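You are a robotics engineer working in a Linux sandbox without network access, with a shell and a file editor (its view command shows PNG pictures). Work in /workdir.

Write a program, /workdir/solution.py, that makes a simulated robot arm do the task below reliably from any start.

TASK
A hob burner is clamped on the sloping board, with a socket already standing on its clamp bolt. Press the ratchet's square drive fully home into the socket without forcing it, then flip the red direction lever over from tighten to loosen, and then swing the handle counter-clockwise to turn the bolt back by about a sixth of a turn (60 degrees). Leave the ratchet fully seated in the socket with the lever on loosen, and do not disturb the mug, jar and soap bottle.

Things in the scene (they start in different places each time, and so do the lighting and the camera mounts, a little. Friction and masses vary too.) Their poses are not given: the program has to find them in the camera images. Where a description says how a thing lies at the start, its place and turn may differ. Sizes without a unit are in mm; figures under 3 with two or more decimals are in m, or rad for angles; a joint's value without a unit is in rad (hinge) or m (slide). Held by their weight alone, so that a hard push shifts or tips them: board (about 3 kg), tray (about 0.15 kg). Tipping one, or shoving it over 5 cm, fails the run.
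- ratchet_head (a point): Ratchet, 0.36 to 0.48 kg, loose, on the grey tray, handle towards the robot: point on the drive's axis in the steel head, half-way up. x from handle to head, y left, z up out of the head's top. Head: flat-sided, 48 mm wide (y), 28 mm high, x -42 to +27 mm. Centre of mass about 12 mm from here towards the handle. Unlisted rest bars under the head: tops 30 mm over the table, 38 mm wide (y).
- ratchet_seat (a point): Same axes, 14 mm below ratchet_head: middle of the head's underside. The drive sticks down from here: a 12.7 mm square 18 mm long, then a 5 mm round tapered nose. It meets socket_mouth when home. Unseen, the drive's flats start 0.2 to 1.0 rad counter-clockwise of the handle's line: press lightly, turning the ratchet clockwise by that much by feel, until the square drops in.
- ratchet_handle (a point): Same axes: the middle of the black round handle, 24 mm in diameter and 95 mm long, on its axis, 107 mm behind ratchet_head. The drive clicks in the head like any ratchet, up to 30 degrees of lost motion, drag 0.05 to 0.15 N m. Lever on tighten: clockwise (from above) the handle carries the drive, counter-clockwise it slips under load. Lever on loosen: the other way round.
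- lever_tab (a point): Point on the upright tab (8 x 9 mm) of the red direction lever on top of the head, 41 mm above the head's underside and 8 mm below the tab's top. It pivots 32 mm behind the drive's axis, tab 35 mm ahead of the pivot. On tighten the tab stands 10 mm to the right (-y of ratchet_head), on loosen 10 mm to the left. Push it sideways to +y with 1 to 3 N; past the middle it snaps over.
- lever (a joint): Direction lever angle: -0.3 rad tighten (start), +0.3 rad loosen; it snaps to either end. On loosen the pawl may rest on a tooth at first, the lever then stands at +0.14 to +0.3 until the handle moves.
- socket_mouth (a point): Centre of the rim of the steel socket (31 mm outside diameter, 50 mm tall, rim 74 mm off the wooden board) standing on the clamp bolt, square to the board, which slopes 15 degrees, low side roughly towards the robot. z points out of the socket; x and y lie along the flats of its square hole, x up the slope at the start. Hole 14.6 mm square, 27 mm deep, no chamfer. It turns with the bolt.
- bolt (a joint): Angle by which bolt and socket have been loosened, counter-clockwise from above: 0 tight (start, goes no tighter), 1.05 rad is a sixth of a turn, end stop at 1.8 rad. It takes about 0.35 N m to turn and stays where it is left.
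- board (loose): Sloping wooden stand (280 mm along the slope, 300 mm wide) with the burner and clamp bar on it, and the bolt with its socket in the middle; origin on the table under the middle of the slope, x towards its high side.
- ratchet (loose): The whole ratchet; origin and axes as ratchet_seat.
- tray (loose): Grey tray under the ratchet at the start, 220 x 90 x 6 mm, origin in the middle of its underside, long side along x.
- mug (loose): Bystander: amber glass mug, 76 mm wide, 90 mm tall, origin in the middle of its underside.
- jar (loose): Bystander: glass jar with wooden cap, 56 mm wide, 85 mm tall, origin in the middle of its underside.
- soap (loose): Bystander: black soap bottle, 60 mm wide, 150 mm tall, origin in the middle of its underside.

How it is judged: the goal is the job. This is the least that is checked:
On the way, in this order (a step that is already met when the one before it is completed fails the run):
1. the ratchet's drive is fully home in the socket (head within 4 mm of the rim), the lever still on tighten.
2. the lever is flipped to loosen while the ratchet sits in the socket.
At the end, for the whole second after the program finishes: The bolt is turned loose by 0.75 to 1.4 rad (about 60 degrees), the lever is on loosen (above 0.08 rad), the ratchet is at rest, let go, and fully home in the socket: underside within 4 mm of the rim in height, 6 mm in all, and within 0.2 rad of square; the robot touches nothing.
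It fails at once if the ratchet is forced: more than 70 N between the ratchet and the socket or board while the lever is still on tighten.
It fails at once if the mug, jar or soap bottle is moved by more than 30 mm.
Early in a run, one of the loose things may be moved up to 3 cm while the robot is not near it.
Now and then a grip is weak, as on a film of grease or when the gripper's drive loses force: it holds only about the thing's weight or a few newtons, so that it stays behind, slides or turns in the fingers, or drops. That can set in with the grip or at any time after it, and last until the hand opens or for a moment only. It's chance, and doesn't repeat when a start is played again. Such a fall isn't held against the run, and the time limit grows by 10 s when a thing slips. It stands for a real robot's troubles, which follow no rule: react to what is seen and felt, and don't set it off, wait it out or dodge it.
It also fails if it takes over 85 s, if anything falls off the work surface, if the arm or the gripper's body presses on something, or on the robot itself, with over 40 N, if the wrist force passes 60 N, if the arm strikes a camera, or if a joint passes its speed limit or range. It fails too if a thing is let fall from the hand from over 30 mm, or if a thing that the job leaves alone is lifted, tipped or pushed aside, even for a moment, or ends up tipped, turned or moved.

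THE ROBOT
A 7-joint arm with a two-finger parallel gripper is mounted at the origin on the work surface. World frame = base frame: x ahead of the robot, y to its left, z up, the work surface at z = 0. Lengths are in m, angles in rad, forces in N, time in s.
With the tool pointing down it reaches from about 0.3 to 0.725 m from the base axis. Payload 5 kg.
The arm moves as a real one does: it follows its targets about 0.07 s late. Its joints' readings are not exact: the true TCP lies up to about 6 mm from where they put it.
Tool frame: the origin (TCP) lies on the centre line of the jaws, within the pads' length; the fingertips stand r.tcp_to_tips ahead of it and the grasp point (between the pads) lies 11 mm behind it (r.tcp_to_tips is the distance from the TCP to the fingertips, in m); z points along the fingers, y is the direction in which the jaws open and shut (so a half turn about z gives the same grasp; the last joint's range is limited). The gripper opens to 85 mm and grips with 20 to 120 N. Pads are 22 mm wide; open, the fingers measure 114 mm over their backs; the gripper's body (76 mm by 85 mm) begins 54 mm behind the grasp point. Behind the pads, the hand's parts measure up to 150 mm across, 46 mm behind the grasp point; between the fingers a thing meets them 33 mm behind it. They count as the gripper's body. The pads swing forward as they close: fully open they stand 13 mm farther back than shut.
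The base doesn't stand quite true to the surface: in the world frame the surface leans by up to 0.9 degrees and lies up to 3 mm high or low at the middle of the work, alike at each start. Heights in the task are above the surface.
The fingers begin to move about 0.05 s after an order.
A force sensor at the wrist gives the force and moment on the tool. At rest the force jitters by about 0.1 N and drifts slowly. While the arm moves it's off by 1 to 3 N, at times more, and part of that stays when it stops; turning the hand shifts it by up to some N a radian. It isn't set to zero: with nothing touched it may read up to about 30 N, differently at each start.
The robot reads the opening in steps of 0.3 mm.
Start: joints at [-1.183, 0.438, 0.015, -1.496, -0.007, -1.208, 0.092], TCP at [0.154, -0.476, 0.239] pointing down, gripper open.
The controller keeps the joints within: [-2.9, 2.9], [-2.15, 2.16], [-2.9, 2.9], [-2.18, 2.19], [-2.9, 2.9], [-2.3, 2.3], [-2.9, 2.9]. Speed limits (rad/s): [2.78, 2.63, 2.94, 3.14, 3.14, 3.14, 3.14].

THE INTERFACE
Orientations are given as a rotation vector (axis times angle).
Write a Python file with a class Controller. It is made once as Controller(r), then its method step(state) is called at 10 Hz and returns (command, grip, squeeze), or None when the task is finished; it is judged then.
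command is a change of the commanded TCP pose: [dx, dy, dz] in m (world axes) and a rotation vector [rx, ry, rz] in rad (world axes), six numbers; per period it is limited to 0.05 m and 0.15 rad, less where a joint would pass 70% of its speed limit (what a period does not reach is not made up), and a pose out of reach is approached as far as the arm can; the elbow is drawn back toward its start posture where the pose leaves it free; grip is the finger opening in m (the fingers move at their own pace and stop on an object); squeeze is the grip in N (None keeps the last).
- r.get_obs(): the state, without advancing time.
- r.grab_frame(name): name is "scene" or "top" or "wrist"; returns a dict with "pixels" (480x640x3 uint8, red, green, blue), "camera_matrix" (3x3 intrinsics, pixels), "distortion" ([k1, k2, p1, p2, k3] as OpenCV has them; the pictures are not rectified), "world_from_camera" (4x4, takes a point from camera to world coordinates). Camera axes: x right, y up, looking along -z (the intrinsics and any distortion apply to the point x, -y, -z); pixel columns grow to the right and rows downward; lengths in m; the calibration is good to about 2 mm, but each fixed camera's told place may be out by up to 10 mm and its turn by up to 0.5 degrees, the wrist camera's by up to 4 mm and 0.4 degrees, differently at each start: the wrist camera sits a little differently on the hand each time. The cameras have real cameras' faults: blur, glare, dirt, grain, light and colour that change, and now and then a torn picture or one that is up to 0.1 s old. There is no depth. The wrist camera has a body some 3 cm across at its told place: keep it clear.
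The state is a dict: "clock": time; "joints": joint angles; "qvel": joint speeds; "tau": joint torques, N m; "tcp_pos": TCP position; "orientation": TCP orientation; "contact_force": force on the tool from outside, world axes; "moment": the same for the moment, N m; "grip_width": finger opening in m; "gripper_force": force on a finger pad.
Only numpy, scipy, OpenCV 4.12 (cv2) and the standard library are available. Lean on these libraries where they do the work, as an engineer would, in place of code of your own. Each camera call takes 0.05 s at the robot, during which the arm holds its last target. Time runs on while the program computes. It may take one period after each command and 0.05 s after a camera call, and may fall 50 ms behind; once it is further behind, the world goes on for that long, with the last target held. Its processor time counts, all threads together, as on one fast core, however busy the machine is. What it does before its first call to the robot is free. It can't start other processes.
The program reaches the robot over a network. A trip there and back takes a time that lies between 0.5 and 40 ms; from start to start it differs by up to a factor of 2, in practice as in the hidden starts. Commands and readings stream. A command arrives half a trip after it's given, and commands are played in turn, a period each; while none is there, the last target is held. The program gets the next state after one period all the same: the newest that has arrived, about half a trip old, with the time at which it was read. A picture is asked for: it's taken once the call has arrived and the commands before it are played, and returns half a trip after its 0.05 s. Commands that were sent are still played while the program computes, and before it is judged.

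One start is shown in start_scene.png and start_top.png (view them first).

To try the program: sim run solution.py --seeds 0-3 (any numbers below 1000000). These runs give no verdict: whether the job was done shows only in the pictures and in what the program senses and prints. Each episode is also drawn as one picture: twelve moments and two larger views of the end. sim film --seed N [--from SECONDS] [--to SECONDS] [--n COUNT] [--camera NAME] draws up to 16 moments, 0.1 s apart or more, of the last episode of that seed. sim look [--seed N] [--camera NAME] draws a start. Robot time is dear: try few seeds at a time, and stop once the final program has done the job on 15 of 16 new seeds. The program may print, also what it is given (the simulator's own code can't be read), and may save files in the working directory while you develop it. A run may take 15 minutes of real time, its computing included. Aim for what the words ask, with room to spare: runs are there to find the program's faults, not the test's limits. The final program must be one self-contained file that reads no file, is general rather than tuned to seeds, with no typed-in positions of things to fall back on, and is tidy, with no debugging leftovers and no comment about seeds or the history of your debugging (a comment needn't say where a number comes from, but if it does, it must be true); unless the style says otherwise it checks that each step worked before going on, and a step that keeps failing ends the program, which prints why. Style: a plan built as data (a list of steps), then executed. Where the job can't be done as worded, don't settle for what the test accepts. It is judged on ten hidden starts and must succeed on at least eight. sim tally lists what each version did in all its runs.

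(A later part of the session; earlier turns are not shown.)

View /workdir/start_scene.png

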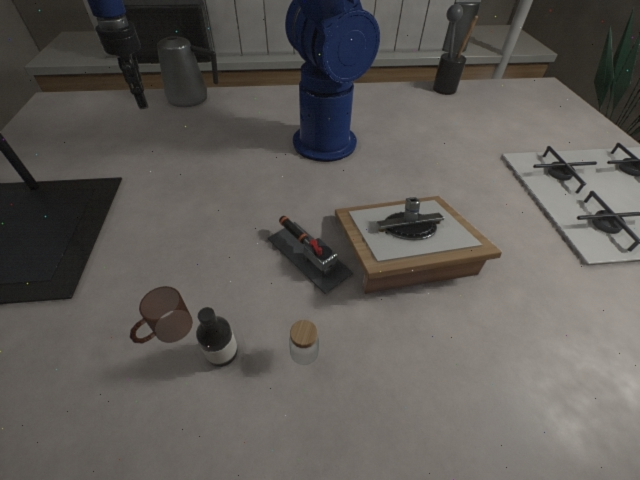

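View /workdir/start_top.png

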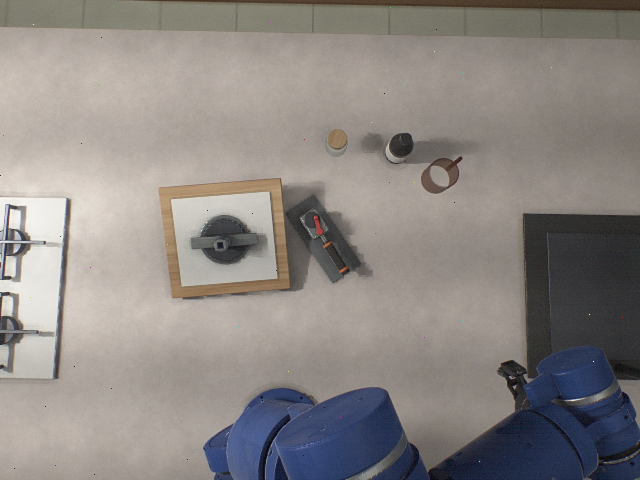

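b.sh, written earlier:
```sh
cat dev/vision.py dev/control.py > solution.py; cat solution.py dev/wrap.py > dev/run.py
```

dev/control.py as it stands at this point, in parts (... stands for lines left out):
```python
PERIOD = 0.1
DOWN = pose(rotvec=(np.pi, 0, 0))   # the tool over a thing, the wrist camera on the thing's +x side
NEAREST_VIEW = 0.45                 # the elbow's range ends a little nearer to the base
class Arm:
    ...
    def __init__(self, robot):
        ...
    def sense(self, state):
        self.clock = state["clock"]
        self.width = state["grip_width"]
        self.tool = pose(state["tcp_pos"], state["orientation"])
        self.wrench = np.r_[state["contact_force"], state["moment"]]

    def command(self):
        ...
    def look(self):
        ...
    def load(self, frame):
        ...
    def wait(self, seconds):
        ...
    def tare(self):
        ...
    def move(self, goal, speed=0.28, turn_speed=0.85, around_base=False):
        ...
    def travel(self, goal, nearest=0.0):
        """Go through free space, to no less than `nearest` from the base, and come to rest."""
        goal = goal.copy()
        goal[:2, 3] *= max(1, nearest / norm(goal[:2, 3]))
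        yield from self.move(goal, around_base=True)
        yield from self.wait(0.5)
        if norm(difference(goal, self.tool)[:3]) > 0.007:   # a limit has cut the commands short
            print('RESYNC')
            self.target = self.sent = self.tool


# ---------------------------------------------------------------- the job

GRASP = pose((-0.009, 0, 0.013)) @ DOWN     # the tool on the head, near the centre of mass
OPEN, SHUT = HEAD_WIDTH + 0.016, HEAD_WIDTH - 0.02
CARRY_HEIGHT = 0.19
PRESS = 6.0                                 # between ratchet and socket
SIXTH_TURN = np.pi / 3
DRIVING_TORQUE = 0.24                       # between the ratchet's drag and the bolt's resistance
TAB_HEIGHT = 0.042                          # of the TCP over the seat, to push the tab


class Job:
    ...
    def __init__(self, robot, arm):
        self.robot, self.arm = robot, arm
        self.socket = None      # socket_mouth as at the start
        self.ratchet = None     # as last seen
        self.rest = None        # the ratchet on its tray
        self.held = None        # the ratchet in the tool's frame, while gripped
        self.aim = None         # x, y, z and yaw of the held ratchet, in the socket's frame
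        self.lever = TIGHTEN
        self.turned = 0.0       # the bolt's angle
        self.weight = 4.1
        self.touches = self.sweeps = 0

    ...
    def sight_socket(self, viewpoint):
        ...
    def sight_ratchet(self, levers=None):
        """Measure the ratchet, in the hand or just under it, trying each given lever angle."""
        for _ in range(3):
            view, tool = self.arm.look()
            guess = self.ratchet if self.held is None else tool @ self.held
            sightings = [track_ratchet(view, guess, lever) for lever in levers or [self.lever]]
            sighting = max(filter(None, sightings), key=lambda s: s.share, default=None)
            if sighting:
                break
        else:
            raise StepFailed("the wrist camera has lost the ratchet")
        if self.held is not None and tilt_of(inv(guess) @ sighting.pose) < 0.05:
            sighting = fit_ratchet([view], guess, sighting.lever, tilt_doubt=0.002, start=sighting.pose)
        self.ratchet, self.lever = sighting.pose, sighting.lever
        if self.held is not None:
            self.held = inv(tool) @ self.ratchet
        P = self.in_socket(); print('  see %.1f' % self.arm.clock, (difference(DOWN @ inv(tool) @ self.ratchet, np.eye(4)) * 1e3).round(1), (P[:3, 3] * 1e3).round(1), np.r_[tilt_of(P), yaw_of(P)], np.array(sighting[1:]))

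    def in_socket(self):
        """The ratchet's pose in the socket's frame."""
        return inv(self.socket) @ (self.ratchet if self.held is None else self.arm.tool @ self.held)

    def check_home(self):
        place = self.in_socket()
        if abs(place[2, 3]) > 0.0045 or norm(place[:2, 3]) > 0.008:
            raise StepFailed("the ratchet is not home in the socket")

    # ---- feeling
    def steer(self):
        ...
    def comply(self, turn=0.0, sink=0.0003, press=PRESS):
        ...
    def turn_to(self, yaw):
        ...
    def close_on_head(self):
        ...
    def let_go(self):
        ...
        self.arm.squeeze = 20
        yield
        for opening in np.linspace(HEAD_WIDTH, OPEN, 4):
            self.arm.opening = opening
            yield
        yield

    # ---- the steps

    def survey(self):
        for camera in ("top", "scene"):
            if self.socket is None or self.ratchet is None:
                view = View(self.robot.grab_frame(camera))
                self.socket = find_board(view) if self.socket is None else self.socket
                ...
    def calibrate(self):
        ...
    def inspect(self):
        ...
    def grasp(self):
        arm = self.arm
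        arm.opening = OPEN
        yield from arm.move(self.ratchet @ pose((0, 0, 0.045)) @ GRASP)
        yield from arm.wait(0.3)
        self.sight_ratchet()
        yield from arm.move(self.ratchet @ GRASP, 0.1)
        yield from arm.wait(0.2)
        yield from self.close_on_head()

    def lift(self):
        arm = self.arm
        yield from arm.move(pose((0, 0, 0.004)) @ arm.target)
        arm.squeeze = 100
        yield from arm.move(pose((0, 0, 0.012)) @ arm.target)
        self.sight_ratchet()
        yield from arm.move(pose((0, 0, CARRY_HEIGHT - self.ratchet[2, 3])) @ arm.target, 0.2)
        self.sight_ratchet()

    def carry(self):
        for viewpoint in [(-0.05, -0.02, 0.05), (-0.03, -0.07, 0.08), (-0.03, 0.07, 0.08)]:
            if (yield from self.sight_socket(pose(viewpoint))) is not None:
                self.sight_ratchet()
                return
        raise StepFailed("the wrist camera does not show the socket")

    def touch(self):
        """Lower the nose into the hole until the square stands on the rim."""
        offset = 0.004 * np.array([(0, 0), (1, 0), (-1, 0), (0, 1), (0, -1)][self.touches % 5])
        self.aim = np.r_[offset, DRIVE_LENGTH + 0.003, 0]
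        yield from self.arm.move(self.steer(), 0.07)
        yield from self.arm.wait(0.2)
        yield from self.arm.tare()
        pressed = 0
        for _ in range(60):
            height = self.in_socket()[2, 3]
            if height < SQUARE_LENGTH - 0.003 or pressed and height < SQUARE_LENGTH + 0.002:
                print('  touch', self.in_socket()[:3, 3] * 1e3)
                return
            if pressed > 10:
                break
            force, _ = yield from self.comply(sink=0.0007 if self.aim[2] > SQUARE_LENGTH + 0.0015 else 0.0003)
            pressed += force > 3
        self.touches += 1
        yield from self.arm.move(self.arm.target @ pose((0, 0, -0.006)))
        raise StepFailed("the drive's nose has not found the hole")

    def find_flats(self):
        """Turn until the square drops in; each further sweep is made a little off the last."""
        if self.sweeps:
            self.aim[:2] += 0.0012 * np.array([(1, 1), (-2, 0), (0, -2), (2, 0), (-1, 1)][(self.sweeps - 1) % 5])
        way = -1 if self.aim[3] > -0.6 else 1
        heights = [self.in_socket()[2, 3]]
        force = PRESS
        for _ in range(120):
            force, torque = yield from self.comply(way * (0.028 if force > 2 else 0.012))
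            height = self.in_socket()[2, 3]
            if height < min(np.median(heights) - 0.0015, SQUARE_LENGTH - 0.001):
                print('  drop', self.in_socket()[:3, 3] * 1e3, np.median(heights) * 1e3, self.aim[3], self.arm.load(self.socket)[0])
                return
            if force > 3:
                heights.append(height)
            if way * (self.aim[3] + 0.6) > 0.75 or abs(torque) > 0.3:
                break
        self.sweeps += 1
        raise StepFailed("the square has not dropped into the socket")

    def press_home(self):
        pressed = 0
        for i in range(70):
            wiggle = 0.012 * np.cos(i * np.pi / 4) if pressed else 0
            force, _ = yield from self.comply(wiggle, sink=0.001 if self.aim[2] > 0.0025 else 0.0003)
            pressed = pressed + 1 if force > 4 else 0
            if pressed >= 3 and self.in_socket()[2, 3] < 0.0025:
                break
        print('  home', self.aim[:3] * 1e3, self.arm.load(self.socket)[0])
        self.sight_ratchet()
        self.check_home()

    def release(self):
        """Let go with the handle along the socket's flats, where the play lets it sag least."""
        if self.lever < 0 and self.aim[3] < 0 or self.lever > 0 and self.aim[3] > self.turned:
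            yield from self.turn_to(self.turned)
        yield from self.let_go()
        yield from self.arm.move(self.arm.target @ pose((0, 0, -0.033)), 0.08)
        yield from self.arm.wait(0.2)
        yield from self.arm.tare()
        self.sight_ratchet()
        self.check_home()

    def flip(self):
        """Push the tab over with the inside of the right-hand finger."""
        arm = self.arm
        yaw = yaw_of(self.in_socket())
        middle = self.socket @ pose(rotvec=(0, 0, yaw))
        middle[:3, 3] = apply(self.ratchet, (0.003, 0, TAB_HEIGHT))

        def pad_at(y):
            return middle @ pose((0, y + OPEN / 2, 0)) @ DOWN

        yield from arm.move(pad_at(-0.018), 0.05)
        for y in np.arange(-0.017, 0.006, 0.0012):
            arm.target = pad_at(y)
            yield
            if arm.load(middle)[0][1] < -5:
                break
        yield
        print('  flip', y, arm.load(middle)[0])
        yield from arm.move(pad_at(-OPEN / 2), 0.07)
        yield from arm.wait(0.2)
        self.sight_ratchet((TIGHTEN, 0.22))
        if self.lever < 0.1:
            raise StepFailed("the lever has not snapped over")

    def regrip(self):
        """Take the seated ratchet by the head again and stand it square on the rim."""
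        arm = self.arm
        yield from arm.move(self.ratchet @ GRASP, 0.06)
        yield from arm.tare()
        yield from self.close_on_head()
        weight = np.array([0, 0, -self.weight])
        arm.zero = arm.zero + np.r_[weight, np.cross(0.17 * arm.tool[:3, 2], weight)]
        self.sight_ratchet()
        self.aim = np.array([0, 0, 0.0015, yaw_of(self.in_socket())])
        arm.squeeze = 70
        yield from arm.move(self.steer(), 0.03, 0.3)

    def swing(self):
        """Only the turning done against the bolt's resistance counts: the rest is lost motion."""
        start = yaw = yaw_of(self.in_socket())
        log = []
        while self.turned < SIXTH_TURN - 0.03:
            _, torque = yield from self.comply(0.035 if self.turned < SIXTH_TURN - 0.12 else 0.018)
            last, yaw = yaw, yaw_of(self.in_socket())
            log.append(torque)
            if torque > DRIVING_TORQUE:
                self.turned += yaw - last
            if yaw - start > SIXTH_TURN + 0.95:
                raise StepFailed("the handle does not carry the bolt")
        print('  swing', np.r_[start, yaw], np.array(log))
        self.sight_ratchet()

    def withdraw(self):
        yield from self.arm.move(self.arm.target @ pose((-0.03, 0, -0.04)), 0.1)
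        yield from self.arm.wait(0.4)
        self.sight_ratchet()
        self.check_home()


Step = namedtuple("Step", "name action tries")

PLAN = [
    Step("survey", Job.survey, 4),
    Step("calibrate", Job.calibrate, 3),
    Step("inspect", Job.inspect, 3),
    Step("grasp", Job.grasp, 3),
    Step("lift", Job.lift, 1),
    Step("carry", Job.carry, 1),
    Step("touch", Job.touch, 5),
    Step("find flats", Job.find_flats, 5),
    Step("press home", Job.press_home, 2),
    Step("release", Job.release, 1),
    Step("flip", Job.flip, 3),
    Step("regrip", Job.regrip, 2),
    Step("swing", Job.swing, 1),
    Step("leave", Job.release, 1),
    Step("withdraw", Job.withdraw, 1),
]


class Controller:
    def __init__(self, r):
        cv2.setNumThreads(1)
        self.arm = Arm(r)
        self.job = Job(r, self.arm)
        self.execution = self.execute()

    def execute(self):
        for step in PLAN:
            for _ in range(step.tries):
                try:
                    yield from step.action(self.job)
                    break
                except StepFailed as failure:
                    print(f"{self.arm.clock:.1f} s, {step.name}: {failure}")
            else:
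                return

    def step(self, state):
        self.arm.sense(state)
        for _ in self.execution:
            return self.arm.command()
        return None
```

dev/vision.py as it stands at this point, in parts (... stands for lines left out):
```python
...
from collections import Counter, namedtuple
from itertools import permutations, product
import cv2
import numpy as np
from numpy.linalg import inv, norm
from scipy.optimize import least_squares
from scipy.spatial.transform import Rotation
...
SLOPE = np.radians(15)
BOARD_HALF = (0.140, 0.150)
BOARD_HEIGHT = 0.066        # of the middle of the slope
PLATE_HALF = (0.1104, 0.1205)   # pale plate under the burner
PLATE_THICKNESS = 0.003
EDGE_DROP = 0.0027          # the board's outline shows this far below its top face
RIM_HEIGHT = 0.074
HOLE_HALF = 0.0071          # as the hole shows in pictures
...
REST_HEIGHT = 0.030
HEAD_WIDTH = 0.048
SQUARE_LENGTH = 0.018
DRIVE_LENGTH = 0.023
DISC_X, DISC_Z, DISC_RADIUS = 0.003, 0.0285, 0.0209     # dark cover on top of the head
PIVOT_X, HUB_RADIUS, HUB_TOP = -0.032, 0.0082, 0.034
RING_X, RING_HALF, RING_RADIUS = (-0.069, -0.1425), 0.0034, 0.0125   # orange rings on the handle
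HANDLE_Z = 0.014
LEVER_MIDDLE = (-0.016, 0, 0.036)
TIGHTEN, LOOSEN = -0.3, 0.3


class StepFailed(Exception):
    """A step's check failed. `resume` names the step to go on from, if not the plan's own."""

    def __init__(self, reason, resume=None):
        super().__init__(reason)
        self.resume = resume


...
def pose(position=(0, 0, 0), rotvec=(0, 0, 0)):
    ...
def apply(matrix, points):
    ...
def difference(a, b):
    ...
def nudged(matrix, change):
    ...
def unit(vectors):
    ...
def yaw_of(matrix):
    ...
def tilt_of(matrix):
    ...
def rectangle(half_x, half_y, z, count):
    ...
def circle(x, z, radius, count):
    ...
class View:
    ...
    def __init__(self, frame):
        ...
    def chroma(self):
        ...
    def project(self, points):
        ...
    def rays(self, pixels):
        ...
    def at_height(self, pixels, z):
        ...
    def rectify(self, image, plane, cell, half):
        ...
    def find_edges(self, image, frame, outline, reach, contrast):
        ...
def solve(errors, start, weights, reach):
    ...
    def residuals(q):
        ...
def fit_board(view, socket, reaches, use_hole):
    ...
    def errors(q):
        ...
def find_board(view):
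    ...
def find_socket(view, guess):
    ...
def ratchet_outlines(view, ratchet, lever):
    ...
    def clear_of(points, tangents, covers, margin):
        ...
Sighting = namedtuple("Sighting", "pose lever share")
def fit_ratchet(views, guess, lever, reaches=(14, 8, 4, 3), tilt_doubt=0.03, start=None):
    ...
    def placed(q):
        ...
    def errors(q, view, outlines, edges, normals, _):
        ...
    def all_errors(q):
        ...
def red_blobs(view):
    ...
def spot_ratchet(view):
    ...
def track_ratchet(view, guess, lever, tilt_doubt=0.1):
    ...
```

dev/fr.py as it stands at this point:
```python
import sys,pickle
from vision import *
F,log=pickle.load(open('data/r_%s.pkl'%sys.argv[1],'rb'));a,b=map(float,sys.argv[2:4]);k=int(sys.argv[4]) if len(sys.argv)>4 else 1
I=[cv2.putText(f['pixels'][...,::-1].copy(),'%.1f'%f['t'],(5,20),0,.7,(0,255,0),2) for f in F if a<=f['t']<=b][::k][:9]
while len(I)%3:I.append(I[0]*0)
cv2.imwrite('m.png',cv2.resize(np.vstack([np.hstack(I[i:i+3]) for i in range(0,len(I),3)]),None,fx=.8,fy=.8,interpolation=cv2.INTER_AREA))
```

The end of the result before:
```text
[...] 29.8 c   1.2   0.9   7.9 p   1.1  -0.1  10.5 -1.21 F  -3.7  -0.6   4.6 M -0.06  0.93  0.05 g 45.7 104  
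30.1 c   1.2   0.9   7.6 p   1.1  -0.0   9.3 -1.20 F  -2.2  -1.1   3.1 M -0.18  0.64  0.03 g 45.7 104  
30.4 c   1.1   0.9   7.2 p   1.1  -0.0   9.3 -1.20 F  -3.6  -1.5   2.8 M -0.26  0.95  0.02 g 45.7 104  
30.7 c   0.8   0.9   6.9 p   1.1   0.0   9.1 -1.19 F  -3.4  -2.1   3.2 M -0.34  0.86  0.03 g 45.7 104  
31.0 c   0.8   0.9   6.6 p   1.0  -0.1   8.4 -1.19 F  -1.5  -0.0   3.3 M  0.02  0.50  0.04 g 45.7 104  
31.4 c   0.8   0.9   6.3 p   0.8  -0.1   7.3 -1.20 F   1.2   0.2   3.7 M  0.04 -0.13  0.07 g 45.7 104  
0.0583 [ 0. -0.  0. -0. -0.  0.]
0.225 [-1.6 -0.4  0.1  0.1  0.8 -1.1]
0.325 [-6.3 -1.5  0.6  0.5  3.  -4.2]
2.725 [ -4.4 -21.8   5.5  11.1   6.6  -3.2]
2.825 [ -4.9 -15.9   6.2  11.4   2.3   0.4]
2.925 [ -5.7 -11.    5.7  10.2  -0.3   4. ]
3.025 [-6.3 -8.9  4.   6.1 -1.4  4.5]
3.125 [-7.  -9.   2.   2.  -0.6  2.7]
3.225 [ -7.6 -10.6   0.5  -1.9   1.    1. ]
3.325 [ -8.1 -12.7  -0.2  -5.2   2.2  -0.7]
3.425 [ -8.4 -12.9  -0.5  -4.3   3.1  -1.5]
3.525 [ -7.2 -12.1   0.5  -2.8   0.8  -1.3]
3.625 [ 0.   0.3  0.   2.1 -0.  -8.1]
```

```bash
cd /workdir; python3 - <<'E'
import sys;sys.path.insert(0,'dev')
import pickle
from vision import *
np.set_printoptions(precision=2,suppress=True,linewidth=200)
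F,log=pickle.load(open('data/r_36131.pkl','rb'))
for i in list(range(2,36,2))+list(range(52,62,2)):
    st=log[i][0];print('%.2f'%st['clock'],(difference(pose(st['tcp_pos'],st['orientation']),log[i-2][1])*1e3).round(0),st['joints'])
print(np.max([abs(l[0]['joints']) for l in log],0))
E
```

View /workdir/pics/film_6_7.png

```text
0.33 [ 0. -0.  0. -0.  0.  0.] [-1.18  0.44  0.02 -1.5  -0.01 -1.21  0.09]
0.53 [-3. -0.  1.  1.  3. -6.] [-1.18  0.44  0.02 -1.5  -0.01 -1.21  0.1 ]
0.72 [ 3. -0.  0. -1.  0. -0.] [-1.14  0.44  0.03 -1.5  -0.   -1.2   0.13]
0.93 [ 6.  2. -1.  1. -1.  3.] [-1.08  0.44  0.05 -1.51  0.   -1.18  0.17]
1.12 [ 8.  4. -1. -0. -2.  2.] [-1.    0.43  0.07 -1.53  0.01 -1.15  0.25]
1.32 [ 9.  6. -1. -0. -2.  1.] [-0.88  0.42  0.09 -1.56  0.01 -1.11  0.36]
1.52 [10. 11. -2.  4. -6. -0.] [-0.72  0.41  0.12 -1.59  0.01 -1.06  0.51]
1.73 [ 4.  9. -1.  5. -5.  2.] [-0.53  0.4   0.14 -1.63 -0.01 -0.99  0.68]
1.93 [-2.  4. -1.  5. -3.  1.] [-0.34  0.38  0.15 -1.68 -0.03 -0.93  0.86]
2.12 [-5.  4. -1.  5. -2.  5.] [-0.15  0.37  0.15 -1.73 -0.07 -0.87  1.03]
2.33 [-6.  5. -1.  7. -1. 11.] [ 0.01  0.37  0.15 -1.76 -0.11 -0.82  1.18]
2.52 [-7.  6.  0.  8. -1. 15.] [ 0.14  0.37  0.14 -1.78 -0.15 -0.78  1.29]
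2.73 [-8.  3.  3.  9. -5. 13.] [ 0.23  0.37  0.13 -1.8  -0.17 -0.75  1.37]
2.92 [-8.  1.  5.  9. -6. 12.] [ 0.3   0.37  0.11 -1.8  -0.19 -0.73  1.41]
3.12 [-7. -8.  2.  2. -1.  4.] [ 0.33  0.38  0.08 -1.8  -0.2  -0.72  1.43]
3.33 [ -8. -13.  -0.  -5.   2.  -1.] [ 0.34  0.39  0.07 -1.8  -0.2  -0.72  1.43]
3.52 [ -7. -12.   0.  -3.   1.  -1.] [ 0.35  0.39  0.05 -1.8  -0.18 -0.72  1.42]
5.39 [ 1.  0. -2. -1.  5. 12.] [ 0.15  0.34  0.18 -1.88 -0.2  -0.7   0.03]
5.59 [ 2.  0. -2. -2.  4.  7.] [ 0.14  0.33  0.18 -1.88 -0.2  -0.7  -0.1 ]
5.79 [ 2.  3. -2.  1.  4.  4.] [ 0.14  0.33  0.18 -1.88 -0.19 -0.7  -0.16]
5.99 [-1. -1. -2. -1.  5. -2.] [ 0.15  0.33  0.16 -1.88 -0.18 -0.7  -0.18]
6.19 [-1.  0. -0. -0.  2.  1.] [ 0.17  0.33  0.14 -1.88 -0.17 -0.7  -0.19]
[1.18 0.94 0.24 1.88 0.2  1.4  1.43]
```

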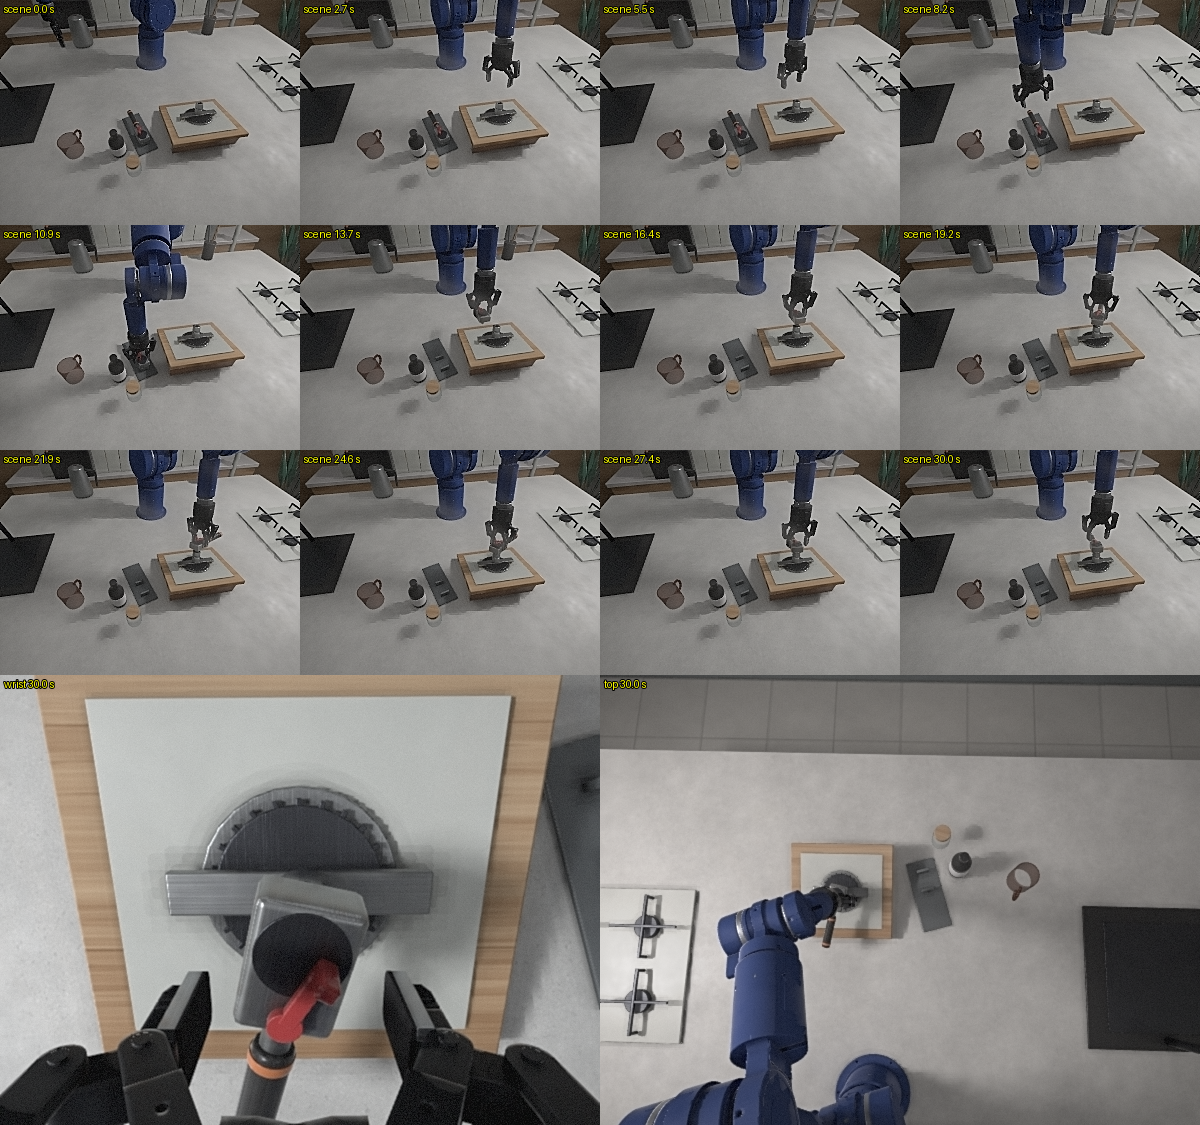

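```bash
cd /workdir; python3 - <<'E'
s=open('dev/control.py').read()
def rep(a,b,new):
    global s
    i=s.index(a);j=s.index(b,i);s=s[:i]+new+s[j:]
rep("        if norm(difference(goal, self.tool)[:3]) > 0.007","\n\n# -----",'''        error = difference(goal, self.tool)
        if norm(error[:3]) > 0.003:
            self.trim(0.85 * error[:3])
        if norm(error[3:]) > 0.02:
            self.sent = self.tool

    def trim(self, shift):
        """Shift the arm for good. Commands are increments, and long moves lose a little of them."""
        self.sent = pose(-shift) @ self.sent
''')
s=s.replace('''        self.width = state["grip_width"]\n''','''        self.width, self.pad_force = state["grip_width"], state["gripper_force"]\n''')
rep("CARRY_HEIGHT = 0.19","class Job",'''FIRM, TURNING, LIGHT = 100, 35, 20          # grips; the light one slides before anything is forced
CARRY_HEIGHT = 0.185
FLOAT = 0.003                               # head over rim while turning, as the arm wanders a little
PLAY = 0.2                                  # of the square in the hole, either way
SIXTH_TURN = np.pi / 3
MOST_DRAG = 0.22                            # more torque than this is the bolt's resistance
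TAB_HEIGHT = 0.041                          # of the TCP over the seat, to push the tab
WEIGHT = np.array([0, 0, -4.1])
SENSOR = np.array([0, 0, -0.17])            # the force sensor in the tool's frame


class Slipped(StepFailed):
    """The ratchet is no longer held as it was gripped."""


''')
s=s.replace("        self.weight = 4.1\n","")
s=s.replace('''            raise StepFailed("the wrist camera has lost the ratchet")''','''            raise (StepFailed if self.held is None else Slipped)("the wrist camera has lost the ratchet")''')
rep("    def check_home","    # ---- the steps",'''    def height(self):
        return self.in_socket()[2, 3]

    def check_home(self):
        place = self.in_socket()
        if abs(place[2, 3]) > 0.0035 or norm(place[:3, 3]) > 0.0065 or tilt_of(place) > 0.195:
            raise StepFailed("the ratchet is not home in the socket")

    def feel_hold(self):
        if not HEAD_WIDTH - 0.005 < self.arm.width < HEAD_WIDTH + 0.002:
            raise Slipped("the fingers are no longer flat on the head")

    def check_hold(self):
        """Allow for a small slip in the fingers; a large one is an error."""
        self.feel_hold()
        self.sight_ratchet()
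        slip = GRASP @ self.held
        if abs(slip[0, 3]) > 0.012 or abs(slip[2, 3]) > 0.0075 or tilt_of(slip) > 0.25:
            raise Slipped("the ratchet has slid in the fingers")

    # ---- feeling

    def steer(self):
        """The tool's pose that puts the held ratchet at the aim."""
        return self.socket @ pose(self.aim[:3], (0, 0, self.aim[3])) @ inv(self.held)

    def comply(self, turn=0.0, sink=0.0003, press=6.0, centre=False):
        """One period of turning about the socket while sinking until the force is `press`.

        The arm gives way to sideways forces, or with `centre` keeps to the aim if these are small.
        Returns the force along the socket and the torque with which it resists turning left.
        """
        force, _ = self.arm.load(self.socket)
        free = 4.0 if centre else 2.5
        self.aim[:2] += np.clip(6e-5 * (force[:2] - np.clip(force[:2], -free, free)), -5e-4, 5e-4)
        if centre:
            error = self.aim[:2] - self.in_socket()[:2, 3]
            self.arm.trim(self.socket[:3, :2] @ (0.1 * error * (abs(force[:2]) < free)))
        if force[2] < press:
            self.aim[2] -= sink * min(1, 1.3 * (1 - force[2] / press))
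        else:
            self.aim[2] += min(6e-5 * (force[2] - press), 0.002)
        self.aim[2] = max(self.aim[2], self.height() - 0.006)
        self.aim[3] += turn
        self.arm.target = self.steer()
        yield
        self.feel_hold()
        force, moment = self.arm.load(self.socket)
        sensor = apply(inv(self.socket) @ self.arm.tool, SENSOR)
        return force[2], -(moment + np.cross(sensor, force))[2]

    def float_turn(self, turn):
        """One period of turning with the drive in the socket and the head just clear of the rim."""
        self.arm.trim(self.socket[:3, 2] * np.clip(0.12 * (FLOAT - self.height()), -2e-4, 3e-4))
        sink = np.clip(self.aim[2] - FLOAT, 0, 0.0003)
        _, torque = yield from self.comply(turn, sink, press=8.0)
        return torque

    def close_on_head(self):
        arm = self.arm
        arm.opening, arm.squeeze = SHUT, LIGHT
        yield from arm.wait(0.5)
        self.held = inv(arm.tool) @ self.ratchet
        if abs(arm.width - HEAD_WIDTH) > 0.004 or arm.pad_force < LIGHT / 2:
            yield from self.let_go()
            raise StepFailed("the fingers have no grip on the head")

    def let_go(self):
        """Open the fingers and raise them to the level of the lever's tab."""
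        arm = self.arm
        self.ratchet, self.held = arm.tool @ self.held, None
        for opening in np.linspace(HEAD_WIDTH + 0.002, OPEN, 4):
            arm.opening = opening
            yield
        yield from arm.move(arm.target @ pose((0, 0, -0.033)), 0.08)
        yield from arm.wait(0.3)

    def regrip(self):
        """Take the ratchet in the socket by its head, if it is not held, and stand it square."""
        if self.held is not None:
            return
        arm = self.arm
        self.sight_ratchet()
        yield from arm.move(self.ratchet @ GRASP, 0.06)
        yield
        yield from arm.tare()
        yield from self.close_on_head()
        arm.zero = arm.zero + np.r_[WEIGHT, np.cross(-arm.tool[:3, :3] @ SENSOR, WEIGHT)]
        self.sight_ratchet()
        self.aim = np.array([0, 0, max(FLOAT, self.height()) + 0.001, yaw_of(self.in_socket())])
        arm.squeeze = TURNING
        yield from arm.move(self.steer(), 0.03, 0.3)
        self.check_hold()

    def recover(self):
        """Deal with a slip. Returns the step to go on from, or None to repeat the failed one."""
        arm = self.arm
        place = self.in_socket()
        if norm(place[:2, 3]) < 0.01 and place[2, 3] < SQUARE_LENGTH - 0.005:
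            yield from self.let_go()
            return None
        if arm.width > SHUT + 0.003:
            ratchet = arm.tool @ self.held
            if norm(difference(ratchet, self.rest)[:2]) > 0.03:
                yield from arm.move(pose((0, 0, max(0, CARRY_HEIGHT - ratchet[2, 3]))) @ arm.target, 0.1)
                yield from arm.travel(pose((0, 0, CARRY_HEIGHT - REST_HEIGHT)) @ self.rest @ inv(self.held))
            yield from arm.move(pose((0, 0, 0.002)) @ self.rest @ inv(self.held), 0.1)
        yield from self.let_go()
        return "inspect"

''')
s=s.replace('''        yield from arm.move(self.ratchet @ pose((0, 0, 0.045)) @ GRASP)
        yield from arm.wait(0.3)
        self.sight_ratchet()
''','''        yield from arm.travel(self.ratchet @ pose((0, 0, 0.045)) @ GRASP)
        self.sight_ratchet()
''')
rep("    def lift(self)","    def flip(self)",'''    def lift(self):
        arm = self.arm
        yield from arm.move(pose((0, 0, 0.005)) @ arm.target)
        arm.squeeze = FIRM
        yield from arm.move(pose((0, 0, 0.009)) @ arm.target)
        self.check_hold()
        yield from arm.move(pose((0, 0, CARRY_HEIGHT - self.ratchet[2, 3])) @ arm.target, 0.2)
        self.check_hold()

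    def carry(self):
        for viewpoint in [(-0.05, -0.02, 0.05), (-0.03, -0.07, 0.08), (-0.03, 0.07, 0.08)]:
            tool = yield from self.sight_socket(pose(viewpoint))
            self.check_hold()
            if tool is not None:
                return
        raise StepFailed("the wrist camera does not show the socket")

    def touch(self):
        """Lower the nose into the hole, already turning, until the square stands on the rim."""
        offset = 0.004 * np.array([(0, 0), (1, 0), (-1, 0), (0, 1), (0, -1)][self.touches % 5])
        self.aim = np.r_[offset, DRIVE_LENGTH + 0.004, 0.32]
        yield from self.arm.move(self.steer(), 0.07)
        self.arm.squeeze = LIGHT
        yield from self.arm.wait(0.2)
        yield from self.arm.tare()
        self.check_hold()
        pressed = 0
        for _ in range(70):
            height = self.height()
            if height < SQUARE_LENGTH - 0.003 or pressed and height < SQUARE_LENGTH + 0.0028:
                print('  touch', self.in_socket()[:3, 3] * 1e3, self.aim[3])
                return
            if pressed > 10:
                break
            force, _ = yield from self.comply(-0.015 if self.aim[3] > -0.05 else -0.003,
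                                              0.0007 if height > SQUARE_LENGTH + 0.004 else 0.0003,
                                              centre=not pressed)
            pressed += force > 2.5
        self.touches += 1
        yield from self.arm.move(self.arm.target @ pose((0, 0, -0.008)))
        raise StepFailed("the drive's nose has not found the hole")

    def find_flats(self):
        """Turn until the square drops in. Each further sweep is made a little off the last."""
        way = -1 if self.aim[3] > -0.6 else 1
        heights, force = [], 0
        for _ in range(120):
            force, torque = yield from self.comply(way * (0.026 if force > 2 else 0.014), centre=True)
            if force > 2.5:
                heights.append(self.height())
            rim = np.median(heights) if len(heights) > 4 else SQUARE_LENGTH - 0.001
            if self.height() < min(rim - 0.0016, SQUARE_LENGTH):
                print('  drop', self.in_socket()[:3, 3] * 1e3, rim * 1e3, self.aim[3], self.arm.load(self.socket)[0])
                yield from self.sink_in(way)
                return
            if way * (self.aim[3] + 0.6) > 0.8 or abs(torque) > 0.3:
                break
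        self.aim[:2] += 0.0011 * np.array([(1, 1), (0, -2), (-2, 0), (0, 2), (1, -1)][self.sweeps % 5])
        self.aim[2] += 0.003
        self.sweeps += 1
        self.arm.target = self.steer()
        yield from self.arm.wait(0.3)
        self.check_hold()
        raise StepFailed("the square has not dropped into the socket")

    def sink_in(self, way):
        """Follow the square in, turning on into the middle of its play, and see that it is in."""
        torque, yaw = 0, self.aim[3]
        for _ in range(30):
            turning = abs(self.aim[3] - yaw) < 0.1 and abs(torque) < 0.15
            _, torque = yield from self.comply(way * 0.01 * turning, 0.0008, press=9.0)
            if self.height() < SQUARE_LENGTH - 0.006:
                break
        self.check_hold()
        if self.height() > SQUARE_LENGTH - 0.004:
            raise StepFailed("the square has not entered the socket")

    def park(self):
        """Click the handle round until it lies along the drive's flats, where it will sag least."""
        yield from self.regrip()
        for _ in range(50):
            if self.height() < FLOAT + 0.0025:
                break
            yield from self.comply(0, 0.001, press=14.0)
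        else:
            self.check_hold()
            raise StepFailed("the drive sticks in the socket")
        way = 1 if self.lever < 0 else -1
        goal, speed = self.turned + way * PLAY, 0.0
        while (left := way * (goal - self.aim[3])) > 0.01:
            speed = min(speed + 0.015, 0.06, max(left / 2, 0.015))
            yield from self.float_turn(way * speed)

    def press_home(self):
        """Press the head lightly on the rim and let go."""
        yield from self.regrip()
        self.arm.squeeze = LIGHT
        self.check_hold()
        for _ in range(50):
            force, _ = yield from self.comply(0, 0.0004, press=14.0)
            if force > 7 and self.height() < 0.0028:
                break
        else:
            self.check_hold()
            raise StepFailed("the head does not reach the rim")
        print('  home', self.in_socket()[:3, 3] * 1e3, self.arm.load(self.socket)[0])
        if self.height() > -0.002:
            self.socket = self.socket @ pose(self.in_socket()[:3, 3] * (0.5, 0.5, 1))
        yield from self.let_go()
        self.sight_ratchet()
        self.check_home()

''')
s=s.replace('''        yield from arm.move(pad_at(-0.018), 0.05)
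''','''        yield from arm.move(pad_at(-0.019), 0.05)
        yield from arm.tare()
        arm.trim(0.7 * difference(arm.target, arm.tool)[:3])
''')
rep("    def regrip(self):\n        \"\"\"Take the seated","    def step(self, state)",'''    def swing(self):
        """Turn counter-clockwise, counting from where the torque shows the lost motion is taken up."""
        yield from self.regrip()
        before, yaws, torques = self.turned, [yaw_of(self.in_socket())], []
        while self.turned < SIXTH_TURN - 0.03:
            if yaws[-1] - yaws[0] > SIXTH_TURN + 1.1 or len(yaws) > 100:
                raise StepFailed("the handle does not carry the bolt")
            torques.append((yield from self.float_turn(0.04 if self.turned < SIXTH_TURN - 0.15 else 0.018)))
            yaws.append(yaw_of(self.in_socket()))
            excess = np.array(torques) - max(MOST_DRAG, 0.65 * np.median(torques[-10:]))
            taken_up = np.argmin(np.r_[0, np.cumsum(excess)])
            self.turned = before + yaws[-1] - yaws[taken_up]
        print('  swing', np.r_[yaws[0], yaws[taken_up], yaws[-1]], (np.array(torques) * 100).astype(int))

    def withdraw(self):
        yield from self.arm.move(self.arm.target @ pose((-0.03, 0, -0.04)), 0.1)
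        yield from self.arm.wait(0.4)
        self.sight_ratchet()
        self.check_home()
        print(f"done: the bolt is turned by {np.degrees(self.turned):.0f} degrees")


# ---------------------------------------------------------------- the plan

# A step that fails is taken up again from `retry_from`, until it has failed `tries` times.
Step = namedtuple("Step", "name action tries retry_from")

PLAN = [
    Step("survey", Job.survey, 4, "survey"),
    Step("calibrate", Job.calibrate, 3, "calibrate"),
    Step("inspect", Job.inspect, 3, "inspect"),
    Step("grasp", Job.grasp, 4, "inspect"),
    Step("lift", Job.lift, 4, "inspect"),
    Step("carry", Job.carry, 3, "carry"),
    Step("touch", Job.touch, 6, "touch"),
    Step("find flats", Job.find_flats, 6, "find flats"),
    Step("park on tighten", Job.park, 3, "park on tighten"),
    Step("press home", Job.press_home, 3, "press home"),
    Step("flip lever", Job.flip, 3, "flip lever"),
    Step("swing", Job.swing, 3, "swing"),
    Step("park on loosen", Job.park, 3, "park on loosen"),
    Step("leave seated", Job.press_home, 3, "leave seated"),
    Step("withdraw", Job.withdraw, 2, "leave seated"),
]


class Controller:
    def __init__(self, r):
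        cv2.setNumThreads(1)
        self.arm = Arm(r)
        self.job = Job(r, self.arm)
        self.execution = self.execute(PLAN)

    def execute(self, plan):
        names = [step.name for step in plan]
        failures = Counter()
        index = 0
        while index < len(plan):
            step = plan[index]
            try:
                yield from step.action(self.job)
                index += 1
            except StepFailed as failure:
                print(f"{self.arm.clock:.1f} s, {step.name}: {failure}")
                failures[step.name] += 1
                if failures[step.name] >= step.tries:
                    print(f"giving up: '{step.name}' has failed {step.tries} times")
                    return
                resume = (yield from self.job.recover()) if isinstance(failure, Slipped) else None
                index = names.index(resume or step.retry_from)

''')
open('dev/control.py','w').write(s)
s=open('dev/vision.py').read()
rep('    """A step\'s check failed','\n\n# ------','    """A step\'s check has failed."""\n')
open('dev/vision.py','w').write(s)
E
cat > dev/wrap.py <<'E'

import pickle, traceback
np.set_printoptions(precision=2,suppress=True,linewidth=250)
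_C=Controller
class _R:
    def __init__(s,r): s.r=r;s.Q=[];s.t=0;s.tcp_to_tips=r.tcp_to_tips;s.c=None;s.fh=None
    def get_obs(s): return s.r.get_obs()
    def put(s,x):
        s.Q.append(x)
        if s.fh:
            for q in s.Q: pickle.dump(q,s.fh)
            s.Q=[];s.fh.flush()
    def grab_frame(s,n):
        f=s.r.grab_frame(n);j=getattr(s.c,'job',None)
        if n=='top' and not s.fh:
            key='%05d'%(f['world_from_camera'][0,3]*1e5);s.fh=open('data/q_%s.pkl'%key,'wb');print('log',key)
        s.put({**f,'name':n,'t':s.t,'ctx':None if j is None else (j.socket,j.ratchet,j.held,j.lever,s.c.arm.mount,s.c.arm.mount_error.copy())});return f
class Controller(_C):
    def __init__(s,r):
        s.rr=_R(r);s.rr.c=s;super().__init__(s.rr)
    def step(s,st):
        s.rr.t=st['clock']
        try: o=super().step(st)
        except Exception: print(traceback.format_exc());o=None
        s.rr.put((st,s.arm.target,s.job.socket,s.job.held,s.arm.zero))
        return o
E
cat > dev/ld.py <<'E'
import pickle
def load(k):
    F=[];L=[];fh=open('data/q_%s.pkl'%k,'rb')
    try:
        while 1:
            x=pickle.load(fh);(F if isinstance(x,dict) else L).append(x)
    except Exception: return F,L
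E
sed -i "s/pickle.load(open('data\/r_%s.pkl'%sys.argv\[1\],'rb'))/__import__('ld').load(sys.argv[1])/" dev/lg.py dev/fr.py
sh dev/b.sh; sim run dev/run.py --seeds 8-11
```

```text
seed 8: ran (56.33 s, 0.2 s of it while the program computed)
  peaks (forces smoothed over 0.04 s; joint_speed as a share of its limit): {'wrist_N': 52.45, 'joint_speed': 0.37}
  printed:
    log 39957
      sock [14.68  2.65  0.89  2.54 11.6   1.34]
      sock [-1.56 -1.41 -0.3   0.6  -3.42 -1.38]
      cal [-1.05 -1.14] [551.23 202.47 138.07]
      insp [ 449.61 -326.06   26.16   18.48   21.62 -572.14] [-0.3   0.97]
      see 10.4 [  8.3   1.6 -55.9 -11.7  -6.2   0. ] [-195.5 -509.8  -61.8] [ 0.27 -0.73] [-0.3   0.92]
      see 12.8 [  9.6  -0.  -10.6   2.8  -1.5  -9.2] [-193.2 -510.7  -48.5] [ 0.26 -0.74] [-0.3   0.87]
      see 14.0 [  9.3  -0.  -11.1   2.9  -1.5  -9.5] [-155.6 -511.2   91.5] [ 0.26 -0.74] [-0.3   0.84]
      sock [-0.01  0.17 -0.06 -1.86  2.76  1.51]
      see 16.6 [  9.5  -0.2 -10.9   3.1  -1.4 -18. ] [-42.1 -22.2  38.8] [ 0.01 -0.02] [-0.3   0.74]
      see 18.4 [  9.4  -0.1 -11.    3.4  -1.8 -15.8] [-1.  -1.4 25.9] [0.   0.32] [-0.29  0.75]
      touch [ 0.27 -0.04 18.42] 0.06499999999999985
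      drop [-0.5  -0.21 16.32] 18.104535925761223 -0.3070000000000002 [-0.27 -0.41  0.24]
      see 22.6 [  9.3   0.1 -11.1   3.4  -1.8  -8.1] [-1.1 -0.6 11.4] [ 0.   -0.36] [-0.3   0.83]
      see 24.7 [  9.4  -0.1 -11.1   3.8  -2.  -18. ] [-0.2 -0.2  2.3] [0.   0.17] [-0.16  0.66]
      home [ 0.18 -0.16  0.64] [-4.78  1.55  7.52]
      see 27.6 [   7.2   -0.9  -42.4    8.7 -151.3 -206.2] [-1.  -1.2  2.1] [0.15 0.01] [-0.17  0.91]
      flip 0.005799999999999993 [-0.3   0.38 -0.39]
      see 31.9 [   3.3    1.4  -40.9   -6.4 -140.1   -0.2] [-1.5 -1.4  1.4] [0.14 0.01] [0.3  0.84]
      see 31.9 [   3.1    1.2  -41.    -9.7 -139.3   -1. ] [-1.6 -1.5  1.3] [0.14 0.01] [0.3  0.83]
      see 34.1 [ 11.4  -0.3 -12.1   0.2   1.2   0.7] [-0.4 -2.1  1.7] [0.14 0.01] [0.32 0.78]
      see 34.9 [ 11.4  -0.4 -12.2   0.5   1.1  -4.3] [ 2.  -1.6  3.8] [0.01 0.  ] [0.32 0.79]
      swing [0.   0.49 1.53] [ 3  3  6  9  7  4  5  5  4  4  7 14 21 28 35 34 34 34 35 33 33 32 33 33 32 33 32 32 32 31 31 31 31 30 31 31 31 29 26 26 28]
      see 44.1 [ 11.6   0.1 -11.8   0.6   1.4   7.4] [ 0.4 -2.   9.5] [0.01 1.55] [0.3  0.89]
    44.1 s, park on loosen: the drive sticks in the socket
      see 49.2 [ 11.5   0.  -11.8   0.8   1.1   6.3] [ 0.4 -2.3  6. ] [0.   1.54] [0.3  0.91]
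    49.2 s, park on loosen: the drive sticks in the socket
      see 51.4 [ 11.6  -0.2 -11.9   0.9   0.7   0.3] [ 0.8 -2.6  3.3] [0.   0.85] [0.31 0.83]
      home [ 1.47 -2.03 -0.18] [-0.51 -2.19 32.02]
      see 53.6 [ 11.3  -2.2 -44.3  -4.5 -58.8  30.5] [ 0.6 -1.1  1.1] [0.06 0.87] [0.31 0.86]
      see 55.0 [ 44.3   1.9 -86.1  -4.4 -55.8  35.1] [ 0.2 -1.8 -0.2] [0.06 0.87] [0.32 0.89]
    done: the bolt is turned by 59 degrees
seed 9: ran (55.62 s, 0.23 s of it while the program computed)
  peaks (forces smoothed over 0.04 s; joint_speed as a share of its limit): {'wrist_N': 34.49, 'joint_speed': 0.35}
  printed:
    log 38067
      sock [ 8.05 -4.37 -1.48  0.47  9.15  3.85]
      sock [ 2.01  1.04  0.13  5.25 -0.01  1.02]
      cal [0.78 1.43] [701.71  78.83 136.13]
      insp [ 502.46 -175.84   27.62   26.56   16.82  226.61] [-0.29  1.  ]
      see 9.8 [ 11.7   1.  -55.6   4.1 -22.8   4.1] [-248.4 -226.3  -43.4] [0.25 0.1 ] [-0.28  0.93]
      see 12.2 [  9.5  -0.4 -13.9  -2.2   2.   -3. ] [-247.5 -227.4  -33.3] [0.25 0.09] [-0.29  0.73]
      see 13.3 [  9.4  -0.5 -14.   -2.    2.   -4.3] [-208.5 -226.5  109.6] [0.24 0.09] [-0.29  0.75]
      sock [-0.29  0.12  0.11 -2.4  -0.73  0.13]
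      see 15.2 [  9.1  -0.5 -14.5  -1.9   2.1  -7.8] [-41.1 -21.3  36.7] [ 0.   -0.01] [-0.29  0.75]
      see 16.9 [  9.3  -0.3 -14.1  -1.7   1.9   0.6] [ 0.3 -2.3 28.8] [0.   0.33] [-0.29  0.81]
      touch [ 0.33 -0.15 18.82] 0.03499999999999985
      drop [ 0.17  0.79 16.7 ] 18.735545887849526 -0.9490000000000007 [ 5.99 -2.43  1.55]
      see 23.8 [  9.1  -0.4 -14.4  -1.7   2.1  -6.3] [ 0.5  0.6 11.5] [ 0.   -1.02] [-0.29  0.87]
      see 26.9 [  9.5  -0.5 -13.8  -1.5   2.1 -11.1] [3.2 1.  3.8] [0.   0.19] [-0.15  0.82]
      home [ 2.49 -0.27  1.03] [-2.37 -1.64 12.84]
      see 31.9 [   7.2   -1.5  -45.8   16.5 -154.1 -197.9] [-0.3 -1.8  1.3] [0.16 0.01] [-0.16  0.94]
      flip 0.005799999999999993 [ 0.03 -0.05 -0.14]
      see 36.2 [   3.7    1.6  -41.9   -2.5 -150.7    1.3] [-0.6 -2.2  0.9] [0.15 0.01] [0.31 0.85]
      see 36.2 [   3.8    1.5  -41.6   -2.3 -150.5    3.3] [-0.5 -2.2  1.1] [0.15 0.02] [0.31 0.87]
      see 38.3 [  8.6  -0.7 -14.8  -0.8   1.7  -3.7] [-1.2 -2.7  0.5] [0.15 0.01] [0.31 0.73]
      see 39.3 [  8.7  -0.9 -14.8  -1.    1.7  -6.7] [ 1.4 -1.1  7.9] [0.01 0.01] [0.32 0.74]
      swing [0.01 0.5  1.53] [ 1  5  4  5  8  8  8  8  8  8 12 19 26 33 39 40 41 42 41 43 43 43 43 44 43 44 44 45 45 45 46 46 47 48 47 49 48 49 49 49 45]
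      see 45.0 [  8.8  -0.6 -14.7  -1.    2.    2.6] [ 2.5 -1.5 23. ] [0.01 0.86] [0.3  0.83]
      see 50.0 [  8.8  -0.6 -14.7  -1.    2.2   0.7] [-1.5 -2.4  4.6] [0.   0.84] [0.3  0.83]
    50.0 s, leave seated: the head does not reach the rim
      see 50.0 [  8.8  -0.6 -14.5  -1.    2.5   0. ] [-1.4 -2.3  4.7] [0.   0.84] [0.3  0.86]
      home [-1.53 -2.54  0.12] [-2.5   2.85 12.6 ]
      see 52.9 [  8.8  -0.1 -46.5  -3.2 -49.2  35.4] [-1.2 -0.8  0.7] [0.05 0.87] [0.3  0.95]
      see 54.2 [ 37.6   0.1 -87.8 -20.8 -40.   31.6] [-1.4 -1.6 -0.1] [0.05 0.87] [0.3  0.98]
    done: the bolt is turned by 59 degrees
seed 10: stopped at 61.61 s: the arm or the gripper's body pressed on something with over 40 N (61.61 s, 0.8 s of it while the program computed)
  peaks (forces smoothed over 0.04 s; joint_speed as a share of its limit): {'wrist_N': 42.88, 'joint_speed': 0.74}
  printed:
    log 40491
      sock [  9.49 -23.62  -2.07   6.04   6.02   7.55]
      sock [-4.82 -1.53 -0.88  2.8   6.62  0.54]
      cal [-2.21 -3.03] [562.89  98.36 134.53]
      insp [ 462.5  -377.6    23.83   26.41   15.47 -282.06] [-0.3   0.96]
      see 10.3 [ 10.6   0.6 -56.7   3.7 -12.1   2.3] [ -43.6 -485.9  -99.5] [ 0.25 -0.11] [-0.29  0.89]
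      see 12.6 [ 10.7  -0.7 -27.   -0.4  -0.    1.7] [ -44.6 -486.6 -101.1] [ 0.25 -0.11] [-0.29  0.85]
    12.6 s, lift: the ratchet has slid in the fingers
      insp [ 460.91 -379.63   22.96   29.71   18.67 -285.48] [-0.3   0.89]
      see 17.2 [ 11.2   0.9 -56.3  -6.3 -13.5   1.3] [ -44.8 -488.6  -99.6] [ 0.25 -0.11] [-0.29  0.9 ]
      see 19.6 [  9.4  -0.7 -13.8   0.2   1.3  -0.9] [ -45.1 -489.7  -89.9] [ 0.26 -0.11] [-0.29  0.83]
      see 20.7 [  9.4  -0.8 -13.8   0.4   1.5  -8.4] [  -4.  -489.8   59.3] [ 0.25 -0.12] [-0.29  0.86]
      sock [-0.23  0.3  -0.5  -1.99 -2.7   1.52]
      see 23.3 [  9.3  -1.2 -14.2   0.7   1.9 -16.1] [-41.1 -24.8  37.7] [ 0.   -0.02] [-0.29  0.75]
      see 25.0 [  9.   -1.  -14.6   0.9   2.1 -10.8] [ 0.5  1.3 25.8] [0.   0.33] [-0.3  0.7]
      touch [ 0.43  0.43 18.4 ] 0.04999999999999985
      drop [-0.37 -0.71 16.66] 18.29214807376329 -0.7240000000000005 [-0.3   0.54 -0.01]
      see 31.5 [  8.7  -0.8 -15.4   1.1   1.7  -7.6] [ 0.4  1.4 10.5] [ 0.   -0.73] [-0.31  0.8 ]
      see 34.0 [  8.9  -0.9 -16.4   1.4   1.5 -12.6] [-1.3 -0.7  1.6] [0.   0.18] [-0.17  0.74]
      home [ 0.11 -0.72  1.84] [-3.94 -1.55 13.94]
      see 36.8 [   6.5   -1.3  -49.5   11.9 -140.2 -202.2] [-1.4 -1.   0.3] [0.15 0.01] [-0.17  0.82]
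      flip 0.005799999999999993 [0.   0.02 0.11]
      see 41.1 [   3.3    1.   -40.9   -8.7 -140.     2.5] [-1.3 -1.4  0.6] [0.14 0.01] [0.3  0.77]
      see 41.1 [   3.1    0.9  -41.2  -11.  -138.4    2.9] [-1.6 -1.5  0.3] [0.14 0.01] [0.3  0.78]
      see 43.3 [ 11.8  -1.1 -12.9  -0.4   2.3   3.1] [ 0.7 -2.9  0.9] [0.14 0.01] [0.32 0.72]
      see 44.1 [ 11.5  -1.2 -13.2  -0.1   2.6   0.2] [ 0.1 -2.4  1.1] [0.01 0.01] [0.32 0.73]
    49.7 s, swing: the handle does not carry the bolt
    59.7 s, swing: the handle does not carry the bolt
seed 11: ran (56.28 s, 0.1 s of it while the program computed)
  peaks (forces smoothed over 0.04 s; joint_speed as a share of its limit): {'wrist_N': 48.01, 'joint_speed': 0.34}
  printed:
    log 37259
      sock [ 3.42 21.44 -2.66  1.82 14.02 -2.61]
      sock [ 0.46 -4.63  0.89 -3.46 -4.62 -0.98]
      cal [-3.    1.72] [638.69 177.83 135.71]
      insp [ 479.62 -296.22   25.15   15.36   18.66 -660.17] [-0.3  1. ]
      see 10.6 [  8.7  -0.2 -56.4  -8.7 -10.5  -1.1] [ -69.4 -500.7  -97.9] [ 0.26 -0.43] [-0.3   0.95]
      see 13.0 [  8.9   0.5 -12.7   3.5   0.5   1.8] [ -66.7 -499.8  -85.8] [ 0.26 -0.43] [-0.3   0.82]
      see 14.2 [  8.5   0.5 -13.2   3.7   0.6   0.7] [ -27.6 -500.8   56.8] [ 0.26 -0.43] [-0.3   0.82]
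      sock [ 0.01  0.2  -0.28  0.08  1.64  2.12]
      see 16.8 [  8.8   0.1 -12.6   3.8   1.   -5.1] [-42.  -22.   36.2] [ 0.   -0.01] [-0.29  0.67]
      see 18.5 [  8.5   0.3 -13.    4.    1.   -7.6] [ 1.1 -0.6 26. ] [0.   0.32] [-0.29  0.74]
      touch [ 0.52  0.34 18.51] 0.04999999999999985
      drop [-0.32 -0.32 16.61] 18.2615111887109 -0.3340000000000002 [0.67 0.39 0.87]
      see 23.0 [  8.7   0.4 -12.9   4.    1.2  -3.3] [-0.9 -0.5 11.7] [ 0.  -0.4] [-0.3   0.84]
      see 25.2 [  8.7   0.3 -12.7   4.3   1.4 -14.3] [-0.3 -0.4  2.6] [0.   0.18] [-0.16  0.7 ]
      home [-0.62 -0.23  1.12] [ 5.09 -0.46  7.04]
      see 28.6 [   7.9   -0.7  -44.3   20.2 -142.6 -117.2] [-1.  -1.   1.3] [0.15 0.1 ] [-0.12  0.74]
      flip 0.005799999999999993 [ 0.22  0.2  -0.11]
      see 32.9 [   2.6    0.9  -42.2  -25.  -141.    -3.3] [-1.1 -1.5  1. ] [0.14 0.1 ] [0.31 0.87]
      see 32.9 [   2.6    1.3  -42.2  -15.9 -141.8   -0.4] [-1.  -1.3  1. ] [0.14 0.1 ] [0.31 0.86]
      see 35.0 [  9.8   0.  -13.5   0.6   1.3   0.7] [-0.5 -1.6  1.4] [0.14 0.1 ] [0.32 0.78]
      see 35.9 [ 10.    0.  -13.3   0.7   1.4  -0.4] [ 2.3 -1.3  5. ] [0.01 0.1 ] [0.32 0.75]
      swing [0.1  0.47 1.5 ] [ 0  3  2  6  5  5  5  3  9 18 24 31 35 34 34 34 33 33 35 34 33 34 34 32 33 34 33 33 33 33 33 32 33 34 30 26 24 29]
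      see 44.8 [ 10.1   0.4 -12.8   0.7   1.9   9.2] [-0.1 -1.7 11. ] [0.   1.52] [0.3  0.87]
    44.8 s, park on loosen: the drive sticks in the socket
      see 49.8 [ 10.    0.5 -13.    0.8   2.3   9.3] [-0.1 -1.9 10.6] [0.   1.51] [0.3  0.89]
    49.8 s, park on loosen: the drive sticks in the socket
      see 54.9 [ 10.    0.5 -13.    0.8   2.6   9.9] [-0.1 -2.   8.8] [0.   1.51] [0.3  0.88]
    54.9 s, park on loosen: the drive sticks in the socket
    giving up: 'park on loosen' has failed 3 times
seed 8 drawn, picture: /workdir/pics/film_10_8.png
seed 9 drawn, picture: /workdir/pics/film_10_9.png
seed 10 drawn, picture: /workdir/pics/film_10_10.png
seed 11 drawn, picture: /workdir/pics/film_10_11.png
4 run
```

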